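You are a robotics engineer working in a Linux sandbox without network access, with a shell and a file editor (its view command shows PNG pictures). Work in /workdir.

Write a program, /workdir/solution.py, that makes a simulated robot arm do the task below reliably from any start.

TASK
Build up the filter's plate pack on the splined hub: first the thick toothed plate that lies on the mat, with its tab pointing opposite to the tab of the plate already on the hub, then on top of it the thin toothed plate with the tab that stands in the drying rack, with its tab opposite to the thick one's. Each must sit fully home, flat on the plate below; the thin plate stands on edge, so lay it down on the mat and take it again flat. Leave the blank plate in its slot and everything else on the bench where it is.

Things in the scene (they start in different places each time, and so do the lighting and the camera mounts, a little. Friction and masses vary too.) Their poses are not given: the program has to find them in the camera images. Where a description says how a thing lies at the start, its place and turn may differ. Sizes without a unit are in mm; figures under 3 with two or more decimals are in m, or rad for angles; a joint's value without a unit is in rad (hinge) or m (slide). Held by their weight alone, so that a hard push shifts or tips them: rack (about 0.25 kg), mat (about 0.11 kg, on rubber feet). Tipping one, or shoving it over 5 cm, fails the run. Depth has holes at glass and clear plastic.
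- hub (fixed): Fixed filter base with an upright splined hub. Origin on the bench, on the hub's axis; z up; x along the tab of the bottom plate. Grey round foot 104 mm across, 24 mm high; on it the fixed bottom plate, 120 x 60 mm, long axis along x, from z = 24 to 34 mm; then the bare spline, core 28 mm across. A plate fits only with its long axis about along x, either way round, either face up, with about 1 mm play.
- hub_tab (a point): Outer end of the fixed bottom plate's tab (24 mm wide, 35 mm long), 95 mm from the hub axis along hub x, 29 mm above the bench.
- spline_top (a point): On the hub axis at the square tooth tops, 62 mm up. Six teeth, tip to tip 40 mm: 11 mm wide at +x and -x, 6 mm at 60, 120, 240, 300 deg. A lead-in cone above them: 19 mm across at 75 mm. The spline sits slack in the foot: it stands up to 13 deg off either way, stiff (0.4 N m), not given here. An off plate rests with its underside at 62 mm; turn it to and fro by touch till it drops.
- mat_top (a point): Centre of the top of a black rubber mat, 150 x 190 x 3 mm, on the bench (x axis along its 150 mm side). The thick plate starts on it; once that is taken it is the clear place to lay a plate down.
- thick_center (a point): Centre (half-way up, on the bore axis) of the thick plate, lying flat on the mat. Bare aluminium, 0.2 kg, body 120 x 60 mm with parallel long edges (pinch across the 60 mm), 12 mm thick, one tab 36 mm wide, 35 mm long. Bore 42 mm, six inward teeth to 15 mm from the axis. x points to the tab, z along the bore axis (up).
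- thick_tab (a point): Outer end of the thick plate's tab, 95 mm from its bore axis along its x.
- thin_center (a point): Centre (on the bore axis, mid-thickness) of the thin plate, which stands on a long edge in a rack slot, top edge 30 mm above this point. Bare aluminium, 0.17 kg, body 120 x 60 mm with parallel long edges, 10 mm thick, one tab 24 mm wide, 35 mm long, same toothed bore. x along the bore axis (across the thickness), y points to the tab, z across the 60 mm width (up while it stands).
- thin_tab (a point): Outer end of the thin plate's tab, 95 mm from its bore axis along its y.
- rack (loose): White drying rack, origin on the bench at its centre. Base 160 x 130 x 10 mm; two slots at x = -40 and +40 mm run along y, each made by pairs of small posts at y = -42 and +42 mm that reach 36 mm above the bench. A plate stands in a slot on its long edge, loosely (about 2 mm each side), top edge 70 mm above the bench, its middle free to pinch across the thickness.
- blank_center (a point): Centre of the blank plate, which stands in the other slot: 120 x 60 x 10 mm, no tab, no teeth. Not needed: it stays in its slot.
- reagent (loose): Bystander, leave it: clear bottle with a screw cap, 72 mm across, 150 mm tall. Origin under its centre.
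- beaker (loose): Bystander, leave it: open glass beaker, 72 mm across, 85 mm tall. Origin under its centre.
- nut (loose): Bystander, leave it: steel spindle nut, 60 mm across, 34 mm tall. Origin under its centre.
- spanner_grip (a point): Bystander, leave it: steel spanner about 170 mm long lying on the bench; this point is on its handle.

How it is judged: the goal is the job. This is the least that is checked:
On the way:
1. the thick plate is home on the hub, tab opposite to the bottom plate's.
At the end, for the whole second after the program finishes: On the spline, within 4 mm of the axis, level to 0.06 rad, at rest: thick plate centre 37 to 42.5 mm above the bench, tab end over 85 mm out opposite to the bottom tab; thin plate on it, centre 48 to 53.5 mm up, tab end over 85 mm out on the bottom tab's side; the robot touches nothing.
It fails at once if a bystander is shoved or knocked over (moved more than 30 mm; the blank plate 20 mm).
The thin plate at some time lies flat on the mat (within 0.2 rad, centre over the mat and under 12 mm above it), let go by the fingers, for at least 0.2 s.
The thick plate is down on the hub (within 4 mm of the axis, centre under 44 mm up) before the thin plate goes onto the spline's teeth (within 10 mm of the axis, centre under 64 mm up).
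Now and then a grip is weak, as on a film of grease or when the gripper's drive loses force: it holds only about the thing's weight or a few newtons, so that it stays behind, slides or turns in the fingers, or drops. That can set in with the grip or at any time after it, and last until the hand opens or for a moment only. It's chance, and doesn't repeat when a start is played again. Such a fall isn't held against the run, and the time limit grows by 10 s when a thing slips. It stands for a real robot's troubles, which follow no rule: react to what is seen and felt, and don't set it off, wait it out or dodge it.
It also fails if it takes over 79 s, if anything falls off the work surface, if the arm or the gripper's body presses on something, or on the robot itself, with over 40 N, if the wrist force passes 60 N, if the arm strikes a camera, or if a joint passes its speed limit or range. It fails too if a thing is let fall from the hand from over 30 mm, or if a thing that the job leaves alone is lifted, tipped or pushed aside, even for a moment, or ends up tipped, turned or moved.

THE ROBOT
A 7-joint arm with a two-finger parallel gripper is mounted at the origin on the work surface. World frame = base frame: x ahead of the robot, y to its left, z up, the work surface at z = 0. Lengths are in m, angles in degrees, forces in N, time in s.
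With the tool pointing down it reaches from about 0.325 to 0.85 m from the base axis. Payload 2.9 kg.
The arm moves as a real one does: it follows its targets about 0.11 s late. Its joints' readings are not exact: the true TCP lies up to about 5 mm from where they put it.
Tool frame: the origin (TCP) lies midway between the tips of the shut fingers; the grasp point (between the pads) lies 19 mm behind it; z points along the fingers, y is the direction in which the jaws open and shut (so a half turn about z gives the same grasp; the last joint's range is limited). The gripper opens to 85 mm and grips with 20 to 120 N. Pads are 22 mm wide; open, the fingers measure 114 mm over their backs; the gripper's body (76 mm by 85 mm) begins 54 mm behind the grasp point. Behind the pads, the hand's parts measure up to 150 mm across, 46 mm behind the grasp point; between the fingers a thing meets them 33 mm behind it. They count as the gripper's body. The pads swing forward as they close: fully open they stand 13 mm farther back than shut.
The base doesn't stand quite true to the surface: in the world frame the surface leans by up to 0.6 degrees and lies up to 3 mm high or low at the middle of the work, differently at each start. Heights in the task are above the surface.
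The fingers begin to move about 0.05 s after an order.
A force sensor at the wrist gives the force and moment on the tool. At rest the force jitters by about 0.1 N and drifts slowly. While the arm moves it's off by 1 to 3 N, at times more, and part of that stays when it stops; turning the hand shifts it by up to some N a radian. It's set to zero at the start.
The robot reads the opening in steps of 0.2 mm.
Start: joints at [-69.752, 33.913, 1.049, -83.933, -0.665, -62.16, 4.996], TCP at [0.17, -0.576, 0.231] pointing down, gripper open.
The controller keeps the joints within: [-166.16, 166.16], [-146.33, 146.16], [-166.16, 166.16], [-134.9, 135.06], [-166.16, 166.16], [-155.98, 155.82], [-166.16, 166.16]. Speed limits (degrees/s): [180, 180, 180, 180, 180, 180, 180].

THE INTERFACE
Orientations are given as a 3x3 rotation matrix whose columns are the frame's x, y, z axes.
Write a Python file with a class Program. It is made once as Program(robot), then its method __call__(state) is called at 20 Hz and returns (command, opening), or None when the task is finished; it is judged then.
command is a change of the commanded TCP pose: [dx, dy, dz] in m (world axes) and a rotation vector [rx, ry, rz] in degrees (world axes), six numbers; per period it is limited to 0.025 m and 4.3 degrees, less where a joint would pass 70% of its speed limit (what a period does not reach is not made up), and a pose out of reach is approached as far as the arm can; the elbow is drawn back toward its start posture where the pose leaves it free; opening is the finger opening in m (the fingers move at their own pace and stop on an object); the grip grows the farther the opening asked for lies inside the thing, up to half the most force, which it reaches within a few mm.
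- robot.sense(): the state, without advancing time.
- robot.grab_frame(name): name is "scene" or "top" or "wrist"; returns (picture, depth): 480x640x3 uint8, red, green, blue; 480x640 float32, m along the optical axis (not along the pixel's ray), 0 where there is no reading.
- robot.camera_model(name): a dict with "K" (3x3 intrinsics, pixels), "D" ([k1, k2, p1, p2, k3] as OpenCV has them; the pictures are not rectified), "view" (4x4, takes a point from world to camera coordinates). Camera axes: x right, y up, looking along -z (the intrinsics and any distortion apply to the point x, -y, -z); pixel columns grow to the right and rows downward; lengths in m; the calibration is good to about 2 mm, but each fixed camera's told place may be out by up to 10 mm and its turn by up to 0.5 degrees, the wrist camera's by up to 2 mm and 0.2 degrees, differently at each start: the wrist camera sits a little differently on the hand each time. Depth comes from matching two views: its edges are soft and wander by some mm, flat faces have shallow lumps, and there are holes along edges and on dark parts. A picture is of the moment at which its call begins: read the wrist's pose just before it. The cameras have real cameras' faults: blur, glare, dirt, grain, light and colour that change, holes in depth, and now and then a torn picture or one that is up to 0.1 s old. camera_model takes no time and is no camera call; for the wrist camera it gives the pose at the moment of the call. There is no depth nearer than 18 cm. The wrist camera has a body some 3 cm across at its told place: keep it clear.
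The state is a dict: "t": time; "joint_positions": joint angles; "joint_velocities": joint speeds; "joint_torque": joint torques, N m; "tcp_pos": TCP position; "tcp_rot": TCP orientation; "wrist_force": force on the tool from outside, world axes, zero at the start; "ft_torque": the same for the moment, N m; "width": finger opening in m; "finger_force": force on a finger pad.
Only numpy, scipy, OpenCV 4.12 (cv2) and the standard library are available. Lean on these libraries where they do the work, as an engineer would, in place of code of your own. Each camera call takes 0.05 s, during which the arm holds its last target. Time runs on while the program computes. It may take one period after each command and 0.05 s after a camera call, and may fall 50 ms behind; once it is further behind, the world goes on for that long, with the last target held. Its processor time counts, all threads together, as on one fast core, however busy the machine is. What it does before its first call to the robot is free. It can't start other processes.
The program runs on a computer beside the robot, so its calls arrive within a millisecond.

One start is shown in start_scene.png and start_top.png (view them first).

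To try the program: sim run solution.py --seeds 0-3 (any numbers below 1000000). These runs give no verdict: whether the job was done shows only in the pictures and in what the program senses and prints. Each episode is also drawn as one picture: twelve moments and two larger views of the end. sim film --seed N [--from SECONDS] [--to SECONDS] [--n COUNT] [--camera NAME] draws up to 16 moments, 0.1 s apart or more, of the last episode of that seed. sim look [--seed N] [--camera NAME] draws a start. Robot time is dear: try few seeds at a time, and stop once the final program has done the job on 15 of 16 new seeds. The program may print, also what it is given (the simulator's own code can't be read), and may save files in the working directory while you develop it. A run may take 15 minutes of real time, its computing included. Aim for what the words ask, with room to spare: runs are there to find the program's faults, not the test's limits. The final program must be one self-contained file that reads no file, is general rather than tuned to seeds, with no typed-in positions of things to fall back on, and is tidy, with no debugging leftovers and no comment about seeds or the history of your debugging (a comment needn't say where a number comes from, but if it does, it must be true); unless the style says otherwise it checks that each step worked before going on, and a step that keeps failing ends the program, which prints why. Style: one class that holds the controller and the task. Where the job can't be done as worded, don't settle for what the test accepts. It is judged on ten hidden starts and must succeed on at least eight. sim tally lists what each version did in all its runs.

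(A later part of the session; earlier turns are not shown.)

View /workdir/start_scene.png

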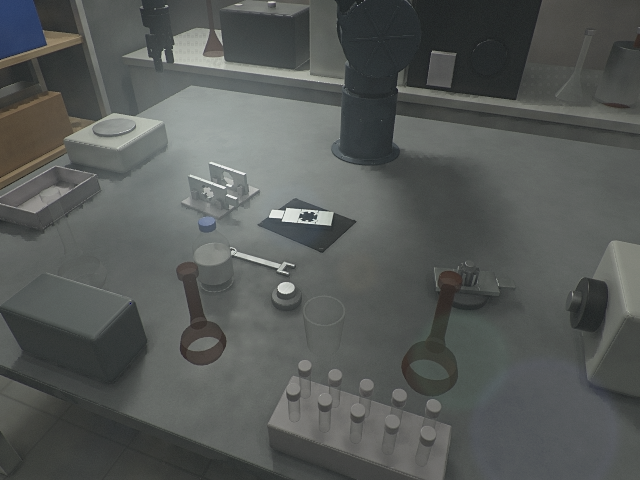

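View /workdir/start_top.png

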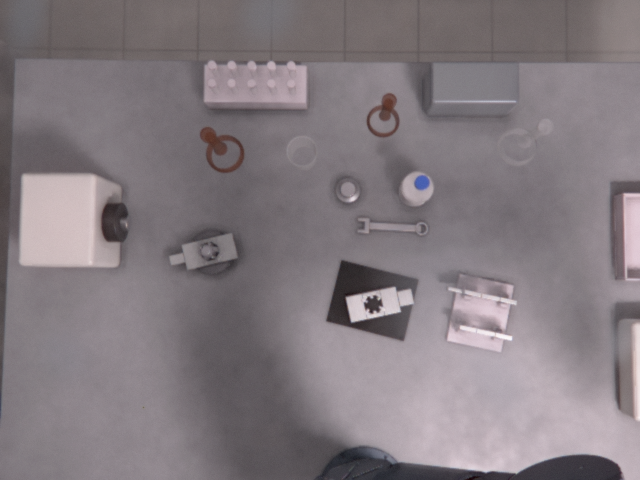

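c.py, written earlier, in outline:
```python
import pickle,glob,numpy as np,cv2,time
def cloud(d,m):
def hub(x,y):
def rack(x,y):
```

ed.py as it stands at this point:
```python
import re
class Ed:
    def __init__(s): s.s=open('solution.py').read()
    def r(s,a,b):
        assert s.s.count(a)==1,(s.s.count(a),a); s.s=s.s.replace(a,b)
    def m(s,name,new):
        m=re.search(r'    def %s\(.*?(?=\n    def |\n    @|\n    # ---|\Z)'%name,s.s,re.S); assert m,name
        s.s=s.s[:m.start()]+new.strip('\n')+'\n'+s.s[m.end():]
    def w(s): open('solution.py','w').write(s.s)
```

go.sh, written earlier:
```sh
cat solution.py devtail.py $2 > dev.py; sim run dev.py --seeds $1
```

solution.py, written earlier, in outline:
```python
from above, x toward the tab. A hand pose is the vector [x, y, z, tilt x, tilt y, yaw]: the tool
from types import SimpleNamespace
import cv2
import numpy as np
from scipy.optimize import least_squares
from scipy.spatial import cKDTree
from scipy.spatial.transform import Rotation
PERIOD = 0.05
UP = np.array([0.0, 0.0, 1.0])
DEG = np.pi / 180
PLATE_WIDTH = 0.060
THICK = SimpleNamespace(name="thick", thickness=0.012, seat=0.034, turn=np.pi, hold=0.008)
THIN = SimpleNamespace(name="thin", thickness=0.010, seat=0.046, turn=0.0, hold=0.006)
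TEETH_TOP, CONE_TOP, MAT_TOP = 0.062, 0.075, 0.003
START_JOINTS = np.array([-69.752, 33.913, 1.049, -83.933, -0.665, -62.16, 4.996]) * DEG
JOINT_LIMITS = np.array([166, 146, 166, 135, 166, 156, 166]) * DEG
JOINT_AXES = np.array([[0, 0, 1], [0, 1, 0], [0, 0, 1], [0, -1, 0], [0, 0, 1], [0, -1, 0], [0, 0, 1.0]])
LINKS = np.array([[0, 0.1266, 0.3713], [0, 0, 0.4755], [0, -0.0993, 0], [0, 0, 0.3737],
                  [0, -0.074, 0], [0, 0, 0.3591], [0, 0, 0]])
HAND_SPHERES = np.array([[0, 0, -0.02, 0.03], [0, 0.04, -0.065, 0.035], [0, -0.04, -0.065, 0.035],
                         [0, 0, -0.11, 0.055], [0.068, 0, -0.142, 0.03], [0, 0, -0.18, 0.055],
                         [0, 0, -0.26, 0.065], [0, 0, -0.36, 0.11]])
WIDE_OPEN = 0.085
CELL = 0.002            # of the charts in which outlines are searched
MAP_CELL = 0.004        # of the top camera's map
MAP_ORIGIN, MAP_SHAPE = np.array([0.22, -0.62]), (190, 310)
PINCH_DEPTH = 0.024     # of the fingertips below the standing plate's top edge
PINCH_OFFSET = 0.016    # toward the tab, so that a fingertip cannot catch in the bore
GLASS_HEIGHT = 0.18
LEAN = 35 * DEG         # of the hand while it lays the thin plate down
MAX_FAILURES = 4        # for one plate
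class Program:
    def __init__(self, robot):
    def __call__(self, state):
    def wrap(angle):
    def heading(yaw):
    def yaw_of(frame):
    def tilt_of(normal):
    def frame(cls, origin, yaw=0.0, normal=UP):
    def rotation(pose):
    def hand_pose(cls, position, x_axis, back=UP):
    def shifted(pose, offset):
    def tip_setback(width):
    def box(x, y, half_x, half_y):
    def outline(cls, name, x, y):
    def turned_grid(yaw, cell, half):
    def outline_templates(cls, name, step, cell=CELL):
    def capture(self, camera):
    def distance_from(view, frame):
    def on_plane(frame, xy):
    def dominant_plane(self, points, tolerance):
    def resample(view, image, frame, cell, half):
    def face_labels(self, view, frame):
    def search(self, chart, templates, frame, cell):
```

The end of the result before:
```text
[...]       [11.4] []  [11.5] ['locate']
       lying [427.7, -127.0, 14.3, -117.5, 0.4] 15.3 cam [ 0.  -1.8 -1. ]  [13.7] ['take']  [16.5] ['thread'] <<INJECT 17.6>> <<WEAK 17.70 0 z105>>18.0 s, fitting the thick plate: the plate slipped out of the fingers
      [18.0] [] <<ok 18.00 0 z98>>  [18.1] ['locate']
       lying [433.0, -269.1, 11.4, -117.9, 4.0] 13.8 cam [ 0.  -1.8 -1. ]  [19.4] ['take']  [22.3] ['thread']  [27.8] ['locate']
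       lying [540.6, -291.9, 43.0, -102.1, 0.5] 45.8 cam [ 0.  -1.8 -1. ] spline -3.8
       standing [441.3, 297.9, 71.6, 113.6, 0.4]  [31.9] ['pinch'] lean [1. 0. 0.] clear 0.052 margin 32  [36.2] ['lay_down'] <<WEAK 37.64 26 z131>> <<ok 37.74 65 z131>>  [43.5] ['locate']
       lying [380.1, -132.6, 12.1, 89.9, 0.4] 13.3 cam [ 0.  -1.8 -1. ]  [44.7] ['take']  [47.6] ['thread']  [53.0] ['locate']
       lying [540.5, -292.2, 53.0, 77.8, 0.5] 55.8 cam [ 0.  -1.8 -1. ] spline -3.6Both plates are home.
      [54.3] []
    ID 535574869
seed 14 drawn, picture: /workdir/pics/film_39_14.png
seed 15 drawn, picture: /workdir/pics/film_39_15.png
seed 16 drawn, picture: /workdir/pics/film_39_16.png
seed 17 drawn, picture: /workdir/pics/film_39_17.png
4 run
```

```bash
cd /workdir; rm -f d/lock*; echo plift pedge pmid ptilt nnear nover pedge plift > modes.txt; sh go.sh 18-25 injtail.py | grep -v "drawn\|cam \[0. 0. 0.\]"; sim tally | tail -3
```

```text
seed 18: ran (44.59 s, 0.89 s of it while the program computed)
  peaks (forces smoothed over 0.04 s; joint_speed as a share of its limit): {'wrist_N': 26.78, 'joint_speed': 0.44}
  printed:
      [0.0] ['look']MODE pmid
    
       lying [456.3, -145.1, 16.2, 74.6, 0.4] 15.3 cam [-2.7 -1.   0. ]  [9.2] ['take']  [13.5] ['thread']  [20.7] ['locate']
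       lying [460.4, 305.5, 46.3, -123.5, 0.5] 46.0 cam [-2.7 -1.  -0.4] spline -4.6
       standing [544.6, -385.1, 69.5, 83.6, 0.3]  [24.9] ['pinch'] lean [ 0.87 -0.5   0.  ] clear 0.063 margin 54  [29.4] ['lay_down'] <<INJECT 30.7>> <<WEAK 30.77 0 z126>>31.1 s, fitting the thin plate: the plate slipped out of the fingers
      [31.1] [] <<ok 31.07 0 z119>>  [31.1] ['locate']
       standing None
       lying [425.8, -110.0, 13.1, 58.9, 0.3] 13.4 cam [-2.7 -1.  -0.4]  [32.3] ['take']  [35.0] ['thread']  [41.8] ['locate']
       lying [460.0, 305.0, 56.4, 56.4, 0.4] 56.0 cam [-2.7 -1.  -0.4] spline -4.6Both plates are home.
      [43.1] []
    ID 601518629
seed 19: ran (51.2 s, 1.0 s of it while the program computed)
  peaks (forces smoothed over 0.04 s; joint_speed as a share of its limit): {'wrist_N': 23.59, 'joint_speed': 0.44}
  printed:
      [0.0] ['look']MODE pedge
    
       lying [569.8, -60.1, 12.6, -128.0, 0.3] 15.4 cam [-1.9 -2.4  0. ]  [7.9] ['take']  [12.1] ['thread']  [19.0] ['locate']
       lying [404.0, 334.2, 45.9, -125.7, 0.4] 46.0 cam [-1.9 -2.4  1.3] spline -4.5
       standing [567.2, -394.3, 66.4, 85.7, 0.4]  [23.4] ['pinch'] lean [0.97 0.26 0.  ] clear 0.037 margin 55  [27.9] ['lay_down'] <<INJECT 28.8>> <<WEAK 28.88 0 z128>>29.2 s, fitting the thin plate: the plate slipped out of the fingers
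      [29.2] [] <<ok 29.18 0 z129>>  [29.2] ['locate']
       standing None
       lying [515.2, -264.5, 12.2, 117.4, 5.3] 15.1 cam [-1.9 -2.4  1.3]  [30.4] ['take']  [33.5] ['put_on_mat']  [37.9] ['locate']
       lying [568.7, -60.6, 12.0, 117.1, 0.3] 13.4 cam [-1.9 -2.4  1.3]  [39.2] ['take']  [41.7] ['thread']  [48.4] ['locate']
       lying [403.7, 334.1, 56.0, 54.2, 0.4] 56.0 cam [-1.9 -2.4  1.3] spline -3.9Both plates are home.
      [49.7] []
    ID 601493636
seed 20: stopped at 29.89 s: the force at the wrist passed 60 N (29.89 s, 0.66 s of it while the program computed)
  peaks (forces smoothed over 0.04 s; joint_speed as a share of its limit): {'wrist_N': 62.0, 'joint_speed': 0.57}
  printed:
      [0.0] ['look']MODE ptilt
    
       lying [445.1, 90.0, 14.7, -35.0, 0.7] 15.4 cam [-1.8 -1.6  0. ]  [7.5] ['take']  [12.0] ['thread']  [18.2] ['locate']
       lying [497.2, 390.0, 43.7, -88.8, 0.8] 46.0 cam [-1.8 -1.6  0.3] spline -3.8
       standing [479.4, -354.0, 73.0, 117.1, 0.3]  [22.5] ['pinch'] lean [1. 0. 0.] clear 0.037 margin 42  [26.5] ['lay_down'] <<INJECT 29.5>> <<WEAK 29.56 0 z70>> <<ok 29.81 66 z52>>
seed 21: ran (44.26 s, 3.41 s of it while the program computed)
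  peaks (forces smoothed over 0.04 s; joint_speed as a share of its limit): {'wrist_N': 19.34, 'joint_speed': 0.41}
  printed:
      [0.0] ['look']MODE plift
    
       lying [514.1, 42.7, 16.5, -123.9, 0.8] 15.4 cam [-1.  -1.4  0. ]  [6.1] ['take']  [10.6] ['thread']  [16.6] ['locate']
       lying [477.1, -324.5, 49.7, -124.2, 0.7] 46.1 cam [-1.  -1.4  0.9] spline -4.3
       standing [433.5, 332.5, 70.8, 67.6, 0.7]  [21.6] ['pinch'] lean [ 0.97 -0.26  0.  ] clear 0.051 margin 36  [25.7] ['lay_down'] <<INJECT 26.0>> <<WEAK 26.12 0 z112>>26.4 s, fitting the thin plate: the plate slipped out of the fingers
      [26.4] [] <<ok 26.42 0 z135>>  [26.5] ['locate']
       standing None
       lying None None cam [-1.  -1.4  0.9]
       standing None
       lying None None cam [-1.  -1.4  0.9]
       standing None
       lying None None cam [-1.  -1.4  0.9]
       standing None
       lying None None cam [-1.  -1.4  0.9]31.7 s, fitting the thin plate: the plate is nowhere to be seen
      [31.7] []  [32.0] ['locate']
       standing None
       lying None None cam [-1.  -1.4  0.9]
       standing None
       lying None None cam [-1.  -1.4  0.9]
       standing None
       lying None None cam [-1.  -1.4  0.9]
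       standing None
       lying None None cam [-1.  -1.4  0.9]37.2 s, fitting the thin plate: the plate is nowhere to be seen
      [37.2] []  [37.5] ['locate']
       standing None
       lying None None cam [-1.  -1.4  0.9]
       standing None
       lying None None cam [-1.  -1.4  0.9]
       standing None
       lying None None cam [-1.  -1.4  0.9]
       standing None
       lying None None cam [-1.  -1.4  0.9]42.7 s, fitting the thin plate: the plate is nowhere to be seen
      [42.7] []Stopped: fitting the thin plate failed 4 times, last because the plate is nowhere to be seen
    
    ID 601472959
seed 22: ran (65.9 s, 1.4 s of it while the program computed)
  peaks (forces smoothed over 0.04 s; joint_speed as a share of its limit): {'wrist_N': 17.46, 'joint_speed': 0.55}
  printed:
      [0.0] ['look']MODE nnear
    
       lying [513.5, -2.9, 13.2, -100.0, 0.6] 15.4 cam [-2.1 -1.3  0. ]  [8.5] ['take']  [13.2] ['thread']  [19.8] ['locate']
       lying [549.9, 363.6, 42.7, -78.1, 0.5] 45.9 cam [-2.1 -1.3  0.9] spline -0.5
       standing [482.2, -402.9, 69.6, 82.9, 0.4]  [24.2] ['pinch'] lean [1. 0. 0.] clear 0.038 margin 48  [28.2] ['lay_down']  [35.6] ['locate']
       lying [517.7, -13.2, 11.9, 90.3, 0.5] 13.4 cam [-2.1 -1.3  0.9]  [36.8] ['take']39.5 s, fitting the thin plate: the grip is weak
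      [39.5] []  [39.5] ['locate']
       standing None
       lying [516.8, -12.6, 12.1, 90.2, 0.3] 13.4 cam [-2.1 -1.3  0.9]  [41.8] ['take']  [45.1] ['thread'] <<INJECT 46.9>> <<WEAK 47.02 0 z102>>47.3 s, fitting the thin plate: the plate slipped out of the fingers
      [47.3] [] <<ok 47.32 0 z96>>  [47.4] ['locate']
       standing None
       lying [450.3, 286.3, 7.9, 138.7, 0.4] 10.0 cam [-2.1 -1.3  0.9]  [48.7] ['take']52.2 s, fitting the thin plate: the grip is weak
      [52.2] []  [52.2] ['locate']
       standing None
       lying [451.2, 286.1, 8.1, 138.6, 0.5] 10.0 cam [-2.1 -1.3  0.9]  [54.6] ['take']  [58.0] ['thread']  [63.1] ['locate']
       lying [549.6, 363.6, 52.8, 101.3, 0.4] 55.9 cam [-2.1 -1.3  0.9] spline -0.2Both plates are home.
      [64.4] []
    ID 631085735
seed 23: ran (43.18 s, 0.88 s of it while the program computed)
  peaks (forces smoothed over 0.04 s; joint_speed as a share of its limit): {'wrist_N': 18.63, 'joint_speed': 0.51}
  printed:
      [0.0] ['look']MODE nover
    
       lying [453.6, -67.5, 19.9, -106.8, 0.3] 15.3 cam [-1.9 -1.2  0. ]  [6.3] ['take']  [11.1] ['thread']  [17.3] ['locate']
       lying [614.4, -338.3, 49.9, -121.4, 0.2] 45.7 cam [-1.9 -1.2 -1.6] spline -2.7
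       standing [497.8, 369.0, 70.1, 87.0, 0.2]  [21.7] ['pinch'] lean [ 0.97 -0.26  0.  ] clear 0.071 margin 34  [26.0] ['lay_down']  [33.4] ['locate']
       lying [448.8, -80.1, 16.3, 75.3, 0.3] 13.3 cam [-1.9 -1.2 -1.6]  [34.6] ['take']  [37.3] ['thread'] <<INJECT 39.3>> <<WEAK 39.42 0 z86>>39.7 s, fitting the thin plate: the plate slipped out of the fingers
      [39.7] [] <<ok 39.73 0 z83>>  [39.8] ['locate']
       standing None
       lying [614.4, -339.0, 60.1, 56.1, 0.2] 55.7 cam [-1.9 -1.2 -1.6] spline -2.7Both plates are home.
      [41.7] []
    ID 644920735
seed 24: ran (50.56 s, 0.96 s of it while the program computed)
  peaks (forces smoothed over 0.04 s; joint_speed as a share of its limit): {'wrist_N': 21.54, 'joint_speed': 0.44}
  printed:
      [0.0] ['look']MODE pedge
    
       lying [576.3, 107.7, 14.1, -112.8, 0.4] 15.4 cam [ 0.4 -3.2  0. ]  [7.9] ['take']  [12.0] ['thread']  [18.6] ['locate']
       lying [485.9, 366.8, 48.0, -89.3, 0.4] 46.0 cam [ 0.4 -3.2  1.7] spline 4.4
       standing [528.1, -279.3, 67.2, 57.4, 0.5]  [22.7] ['pinch'] lean [-0.5   0.87  0.  ] clear 0.099 margin 20  [26.7] ['lay_down'] <<INJECT 27.6>> <<WEAK 27.68 0 z131>>28.0 s, fitting the thin plate: the plate slipped out of the fingers
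      [28.0] [] <<ok 27.98 0 z133>>  [28.0] ['locate']
       standing None
       lying [538.7, -134.4, 8.7, 46.5, 0.5] 10.1 cam [ 0.4 -3.2  1.7]  [29.2] ['take']  [32.5] ['put_on_mat']  [37.1] ['locate']
       lying [592.7, 111.4, 14.0, 46.6, 0.4] 13.3 cam [ 0.4 -3.2  1.7]  [38.4] ['take']  [41.4] ['thread']  [47.8] ['locate']
       lying [486.2, 367.4, 58.0, 91.2, 0.3] 55.9 cam [ 0.4 -3.2  1.7] spline 4.1Both plates are home.
      [49.1] []
    ID 649598988
seed 25: ran (43.92 s, 3.42 s of it while the program computed)
  peaks (forces smoothed over 0.04 s; joint_speed as a share of its limit): {'wrist_N': 16.46, 'joint_speed': 0.42}
  printed:
      [0.0] ['look']MODE plift
    
       lying [579.3, -72.4, 15.0, -102.2, 0.6] 15.4 cam [-2.1 -3.2  0. ]  [6.3] ['take']  [10.8] ['thread']  [16.7] ['locate']
       lying [534.0, -393.1, 47.0, -101.9, 0.6] 46.0 cam [-2.1 -3.2  0.7] spline -4.5
       standing [342.2, 298.1, 71.1, 94.8, 0.4]  [21.1] ['pinch'] lean [0.87 0.5  0.  ] clear 0.037 margin 25  [25.3] ['lay_down'] <<INJECT 25.6>> <<WEAK 25.68 0 z111>>26.0 s, fitting the thin plate: the plate slipped out of the fingers
      [26.0] [] <<ok 25.98 0 z132>>  [26.0] ['locate']
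       standing None
       lying None None cam [-2.1 -3.2  0.7]
       standing None
       lying None None cam [-2.1 -3.2  0.7]
       standing None
       lying None None cam [-2.1 -3.2  0.7]
       standing None
       lying None None cam [-2.1 -3.2  0.7]31.2 s, fitting the thin plate: the plate is nowhere to be seen
      [31.2] []  [31.6] ['locate']
       standing None
       lying None None cam [-2.1 -3.2  0.7]
       standing None
       lying None None cam [-2.1 -3.2  0.7]
       standing None
       lying None None cam [-2.1 -3.2  0.7]
       standing None
       lying None None cam [-2.1 -3.2  0.7]36.8 s, fitting the thin plate: the plate is nowhere to be seen
      [36.8] []  [37.1] ['locate']
       standing None
       lying None None cam [-2.1 -3.2  0.7]
       standing None
       lying None None cam [-2.1 -3.2  0.7]
       standing None
       lying None None cam [-2.1 -3.2  0.7]
       standing None
       lying None None cam [-2.1 -3.2  0.7]42.3 s, fitting the thin plate: the plate is nowhere to be seen
      [42.3] []Stopped: fitting the thin plate failed 4 times, last because the plate is nowhere to be seen
    
    ID 656866889
8 run
version 7, dev.py: 8 runs, on seeds 6-13; peak wrist force 39 N, highest fall 0 mm, largest shift of a thing to be left alone 2 mm
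version 8, dev.py: 12 runs, on seeds 14-25; peak wrist force 62 N, highest fall 72 mm, largest shift of a thing to be left alone 8 mm
The program as it stands hasn't run.
```

```bash
cd /workdir; cat > fr.py <<'E'
import pickle,glob,sys,numpy as np,cv2
from c import cloud
rows=[]
for a in sys.argv[1:]:
    k,i=a.split(':'); L,F=pickle.load(open(glob.glob(f'd/r_*{k}.pkl')[0],'rb')); t,n,(im,d),m,st=F[int(i)]
    w=cloud(d,m); o=cv2.applyColorMap(np.clip((w[...,2]+.01)/.11*255,0,255).astype(np.uint8),cv2.COLORMAP_TURBO); o[d==0]=0
    rows.append(np.hstack([im[...,::-1],o]))
cv2.imwrite('a.png',np.vstack(rows))
E
python3 fr.py 472959:6 866889:6; sim film --seed 20 --from 29.2 --to 29.9 --n 8 --camera wrist
```

View /workdir/a.png

```text
picture: /workdir/pics/part_3_20.png
```

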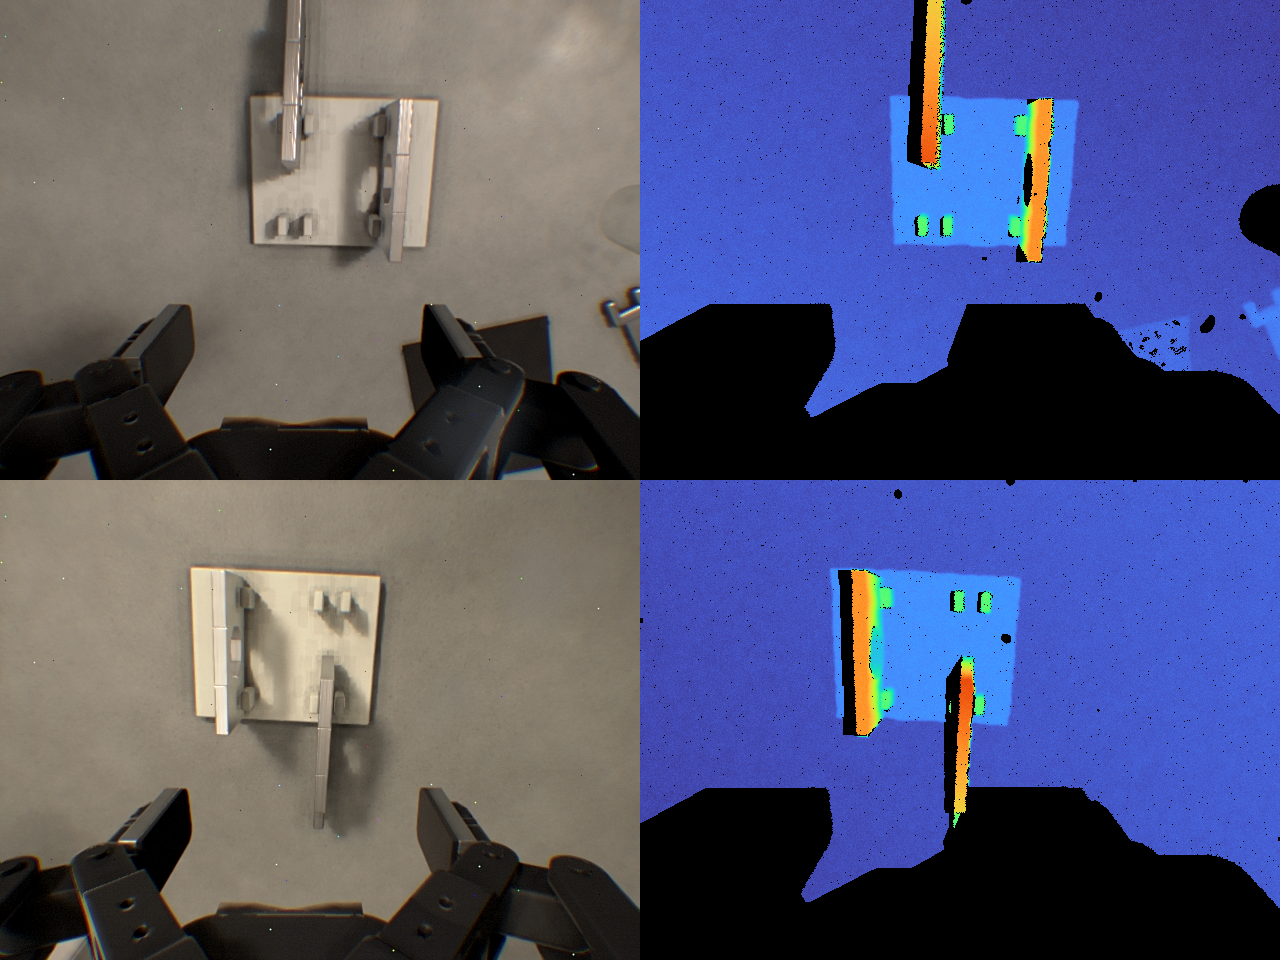

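```bash
cd /workdir; python3 - <<'E'
from ed import Ed
e=Ed()
e.r("from scipy.spatial.transform import Rotation\n","from scipy.spatial.transform import Rotation\nfrom scipy.stats import siegelslopes\n")
e.m('find_standing','''
    def ridges(self, view, near):
        """For each long, high thing around near: a frame on its crest, x along it."""
        high = view.valid & (view.height > 0.045) & (view.height < 0.11)
        count, regions, stats, _ = cv2.connectedComponentsWithStats(np.uint8(high))
        for region in np.flatnonzero(stats[1:, cv2.CC_STAT_AREA] > 500) + 1:
            points = np.float64(view.points[regions == region])
            centre = points.mean(axis=0)
            axis = np.linalg.svd((points - centre)[:, :2], full_matrices=False)[2][0]
            along = (points - centre)[:, :2] @ axis
            if np.linalg.norm(centre[:2] - near[:2]) > 0.2 or np.ptp(along) < 0.08:
                continue
            bins = np.round(along / 0.005)
            places = np.unique(bins)
            slope, level = siegelslopes([np.percentile(points[bins == place, 2], 80) for place in places], places * 0.005)
            normal = np.r_[-slope * axis, 1] / np.hypot(slope, 1)
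            yield self.frame(np.r_[centre[:2], level], np.arctan2(axis[1], axis[0]), normal)

    def find_standing(self, view, near):
        """The frame of the top edge of the standing plate that has a tab, in the rack or out of it, or None."""
        for ridge in self.ridges(view, near):
            labels = self.face_labels(view, ridge)
            score, frame = self.search(self.resample(view, labels, ridge, CELL, 80), self.templates["edge"], ridge, CELL)
            if score < 0.45:
                continue
            frame, _ = self.refine(view, labels, "edge", frame)
            points = cv2.transform(view.points, np.linalg.inv(frame)[:3])[view.valid]
            x, y, z = points.T
            tab = points[(self.box(abs(x) - 0.080, y, 0.015, 0.014) < 0) & (abs(z + 0.0175) < 0.003)]
            if len(tab) > 60:
                top = np.median(z[(self.outline("edge", x, y) < -0.002) & (abs(z) < 0.005)])
                end, aside, drop = np.median(tab, axis=0)
                back = np.array([0, -aside if abs(aside) > 0.002 else 0, -drop])
                return frame @ self.frame(top * UP, 0 if end > 0 else np.pi, back / np.linalg.norm(back))
        return None
''')
e.r("count, regions, stats, _","_, regions, stats, _")
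e.r('''            if self.state["width"] < self.grip.width - 0.004:''','''            self.grip.disturbed |= self.state["finger_force"] < FIRM_GRIP
            if self.state["width"] < self.grip.width - 0.004:''')
e.r('''["finger_force"] < 45:''','''["finger_force"] < FIRM_GRIP:''')
e.r("WIDE_OPEN = 0.085\n","WIDE_OPEN = 0.085\nFIRM_GRIP = 45          # N on a pad\n")
e.r("side=side, flat=True,","side=side, flat=True, disturbed=False,")
e.r("side=side, flat=False)","side=side, flat=False, disturbed=False)")
e.m('touch_down','''
    def touch_down(self, reach, speed, clear=0.0):
        """Sink until something pushes back, and return the TCP's height there.

        The first stretch, clear, is passed faster unless the held plate may have moved in the fingers.
        """
        rest = (yield from self.rest_force())[2]
        top = self.pose[2]
        while self.state["wrist_force"][2] - rest < 2.5:
            if top - self.pose[2] > reach:
                raise RuntimeError("nothing was felt where the surface should be")
            hurry = top - self.pose[2] < clear and not self.grip.disturbed
            yield self.command(self.shifted(self.pose, -(0.045 if hurry else speed) * PERIOD * UP))
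        height = self.state["tcp_pos"][2]
        yield self.command(np.r_[self.pose[:2], height, self.pose[3:]])
        return height
''')
e.m('lay_down','''
    def lay_down(self):
        """Set the pinched plate's lower edge on the mat, aslant, and lower the rest on one fingertip."""
        pivot, lean, x_axis, face = self.plan_lay_down()
        reach, slope = PLATE_WIDTH - PINCH_DEPTH, np.pi / 2 - LEAN
        touching = self.leaning_pose(pivot, lean, x_axis, reach, slope, THIN.thickness)
        hover = self.shifted(touching, 0.045 * UP)
        yield from self.travel(np.r_[hover[:2], hover[2] + 0.02, 0, 0, hover[5]], below=reach, speed=0.35)
        yield from self.move(hover, speed=0.2)
        yield from self.settle(0.003)
        early = (yield from self.touch_down(0.06, 0.014, clear=0.036)) - touching[2]
        pivot = pivot + early * UP
        self.grip, self.whereabouts = None, face

        # Loosen; take up what the plate has slid out; draw back to its rim; swing down; slip out.
        slid = max(early - 0.004, 0) / np.cos(LEAN)
        stages = [  # periods, reach, slope, opening, advance along the tool
            (0, reach, slope, THIN.thickness, 0),
            (6, reach, slope - 3 * DEG, 0.018, 0),
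            (round(slid / 0.0015), reach, slope - 3 * DEG, 0.018, slid),
            (10, 0.050, 33 * DEG, 0.022, slid),
            (14, 0.052, 14 * DEG, 0.028, slid),
            (4, 0.075, 10 * DEG, 0.028, slid)]
        forward = self.rotation(touching).apply(UP)
        for begin, end in zip(stages, stages[1:]):
            for reach, slope, self.opening, advance in np.linspace(begin[1:], end[1:], end[0] + 1)[1:]:
                yield self.command(self.leaning_pose(pivot + advance * forward, lean, x_axis, reach, slope, self.opening))
        yield from self.wait(0.15)
        yield from self.move(self.shifted(self.pose, 0.04 * UP))
''')
e.r('''                    centre = np.r_[self.mat[:2, 3], 0.0] - shift * lean - 0.008 * tab
                    face = self.frame(centre, np.arctan2(tab[1], tab[0]))
                    pivot = centre + PINCH_OFFSET * tab - 0.03 * lean + MAT_TOP * UP
''','''                    centre = self.mat[:3, 3] - shift * lean - 0.008 * tab
                    face = self.frame(centre + THIN.thickness * UP, np.arctan2(tab[1], tab[0]))
                    pivot = centre + PINCH_OFFSET * tab - PLATE_WIDTH / 2 * lean
''')
e.r('''            underside = underside + felt * normal
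''','''            underside = underside + felt * normal
            self.mat[2, 3] = underside[2]
''')
e.r("np.r_[self.mat[:2, 3], 0.04], tab, UP)","self.mat[:3, 3] + 0.04 * UP, tab, UP)")
e.r("self.touch_down(0.055, 0.02)","self.touch_down(0.055, 0.014, clear=0.03)")
e.r('''        self.spline_turn = self.measure_spline(view, face)
        return rack, thick''','''        self.spline_turn = self.measure_spline(view, face)

        # The hub also tells how far the top camera's map is out.
        correction = self.frame((self.hub[:3, 3] - hub[:3, 3]) * [1, 1, 0])
        self.mat = correction @ self.mat
        self.obstacles = cKDTree(obstacles + correction[:3, 3], balanced_tree=False)
        return correction @ rack, correction @ thick''')
e.r("first = 0.21 if rough else guess[2, 3] + 0.09","first = 0.24 if progress.unsure else 0.21 if rough else guess[2, 3] + 0.09")
e.r("((0, first), (0, 0.26), (0.08, 0.26), (-0.08, 0.26))","((0, first), (0.07, 0.26), (-0.07, 0.26), (0, 0.32))")
e.r("MAX_FAILURES = 4 ","MAX_FAILURES = 5 ")
e.w()
E
cat > t2.py <<'E'
import pickle,glob,os,numpy as np,cv2,time
cv2.setNumThreads(1)
from solution import *
class R:
    def camera_model(s,n): return s.f[1]
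    def grab_frame(s,n): return s.f[0]
r=R(); P=Program(r)
def d(f): return None if f is None else np.r_[f[:3,3]*1000,np.degrees(P.yaw_of(f)),np.degrees(np.arccos(min(1,f[2,2])))].round(1).tolist()
for f in sorted(glob.glob('d/r_*.pkl'),key=os.path.getmtime)[-20:]:
    L,F=pickle.load(open(f,'rb'))
    for t,n,fr,m,st in F[:10]:
        if n=='wrist' and st['tcp_pos'][2]>.19:
            r.f=(fr,m); P.state=st; v=P.capture(n); t0=time.process_time(); print(f[-10:],round(t,1),d(P.find_standing(v,st['tcp_pos'])),round(time.process_time()-t0,2))
E
OMP_NUM_THREADS=1 python3 t2.py
```

```text
397141.pkl 21.9 [554.3, -366.1, 61.6, 76.8, 0.1] 0.07
397141.pkl 40.3 None 0.0
463553.pkl 23.0 [523.4, -267.0, 67.2, 110.3, 0.1] 0.07
367410.pkl 22.6 [552.4, 305.0, 72.4, 108.5, 0.0] 0.07
582000.pkl 23.3 [482.2, -348.2, 70.6, 75.1, 0.6] 0.14
747378.pkl 11.4 None 0.0
747378.pkl 27.1 [458.4, 277.7, 68.7, 110.3, 0.2] 0.13
090693.pkl 23.2 [465.8, 380.6, 70.9, 130.9, 0.3] 0.14
108634.pkl 21.8 [422.3, 400.4, 61.9, 88.6, 0.6] 0.07
061293.pkl 22.4 [366.0, -298.2, 72.0, 80.9, 0.7] 0.07
004562.pkl 15.1 None 0.06
004562.pkl 30.1 [591.6, -308.3, 68.4, 50.3, 0.5] 0.07
766184.pkl 17.0 None 0.07
766184.pkl 19.7 [396.4, -400.5, 74.3, 101.7, 0.4] 0.07
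574834.pkl 15.0 None 0.0
574834.pkl 27.6 [450.7, -237.2, 69.4, 108.2, 0.7] 0.13
574869.pkl 13.7 None 0.0
574869.pkl 19.4 None 0.0
574869.pkl 31.9 [443.0, 298.7, 72.6, 113.7, 0.2] 0.07
720962.pkl 15.6 None 0.0
720962.pkl 29.4 [509.8, 403.3, 67.1, 118.7, 0.3] 0.07
518629.pkl 24.9 [543.2, -387.7, 69.9, 83.6, 0.0] 0.07
518629.pkl 32.3 None 0.0
472959.pkl 21.6 [431.9, 332.3, 69.9, 67.5, 1.0] 0.07
472959.pkl 27.5 None 0.13
472959.pkl 28.8 None 0.13
472959.pkl 30.1 [456.1, 390.7, 68.4, 65.9, 10.2] 0.07
472959.pkl 31.7 None 0.07
493636.pkl 23.4 [564.5, -395.7, 65.1, 85.7, 0.1] 0.07
493636.pkl 30.4 None 0.06
920735.pkl 21.7 [499.1, 371.0, 71.7, 87.0, 0.7] 0.13
920735.pkl 41.7 None 0.07
085735.pkl 24.2 [483.8, -400.5, 68.7, 82.9, 0.4] 0.07
085735.pkl 41.8 None 0.0
085735.pkl 48.7 None 0.07
085735.pkl 54.6 [526.6, 361.0, 42.4, 102.1, 34.1] 0.07
598988.pkl 22.7 [525.6, -277.3, 65.6, 57.4, 0.1] 0.07
598988.pkl 29.2 None 0.0
866889.pkl 21.1 [345.2, 300.5, 70.3, 94.9, 0.4] 0.07
866889.pkl 27.2 None 0.13
866889.pkl 28.4 [341.2, 376.7, 70.0, 94.0, 10.5] 0.13
866889.pkl 29.7 None 0.06
866889.pkl 31.2 [341.0, 376.5, 70.0, 94.5, 10.7] 0.13
```

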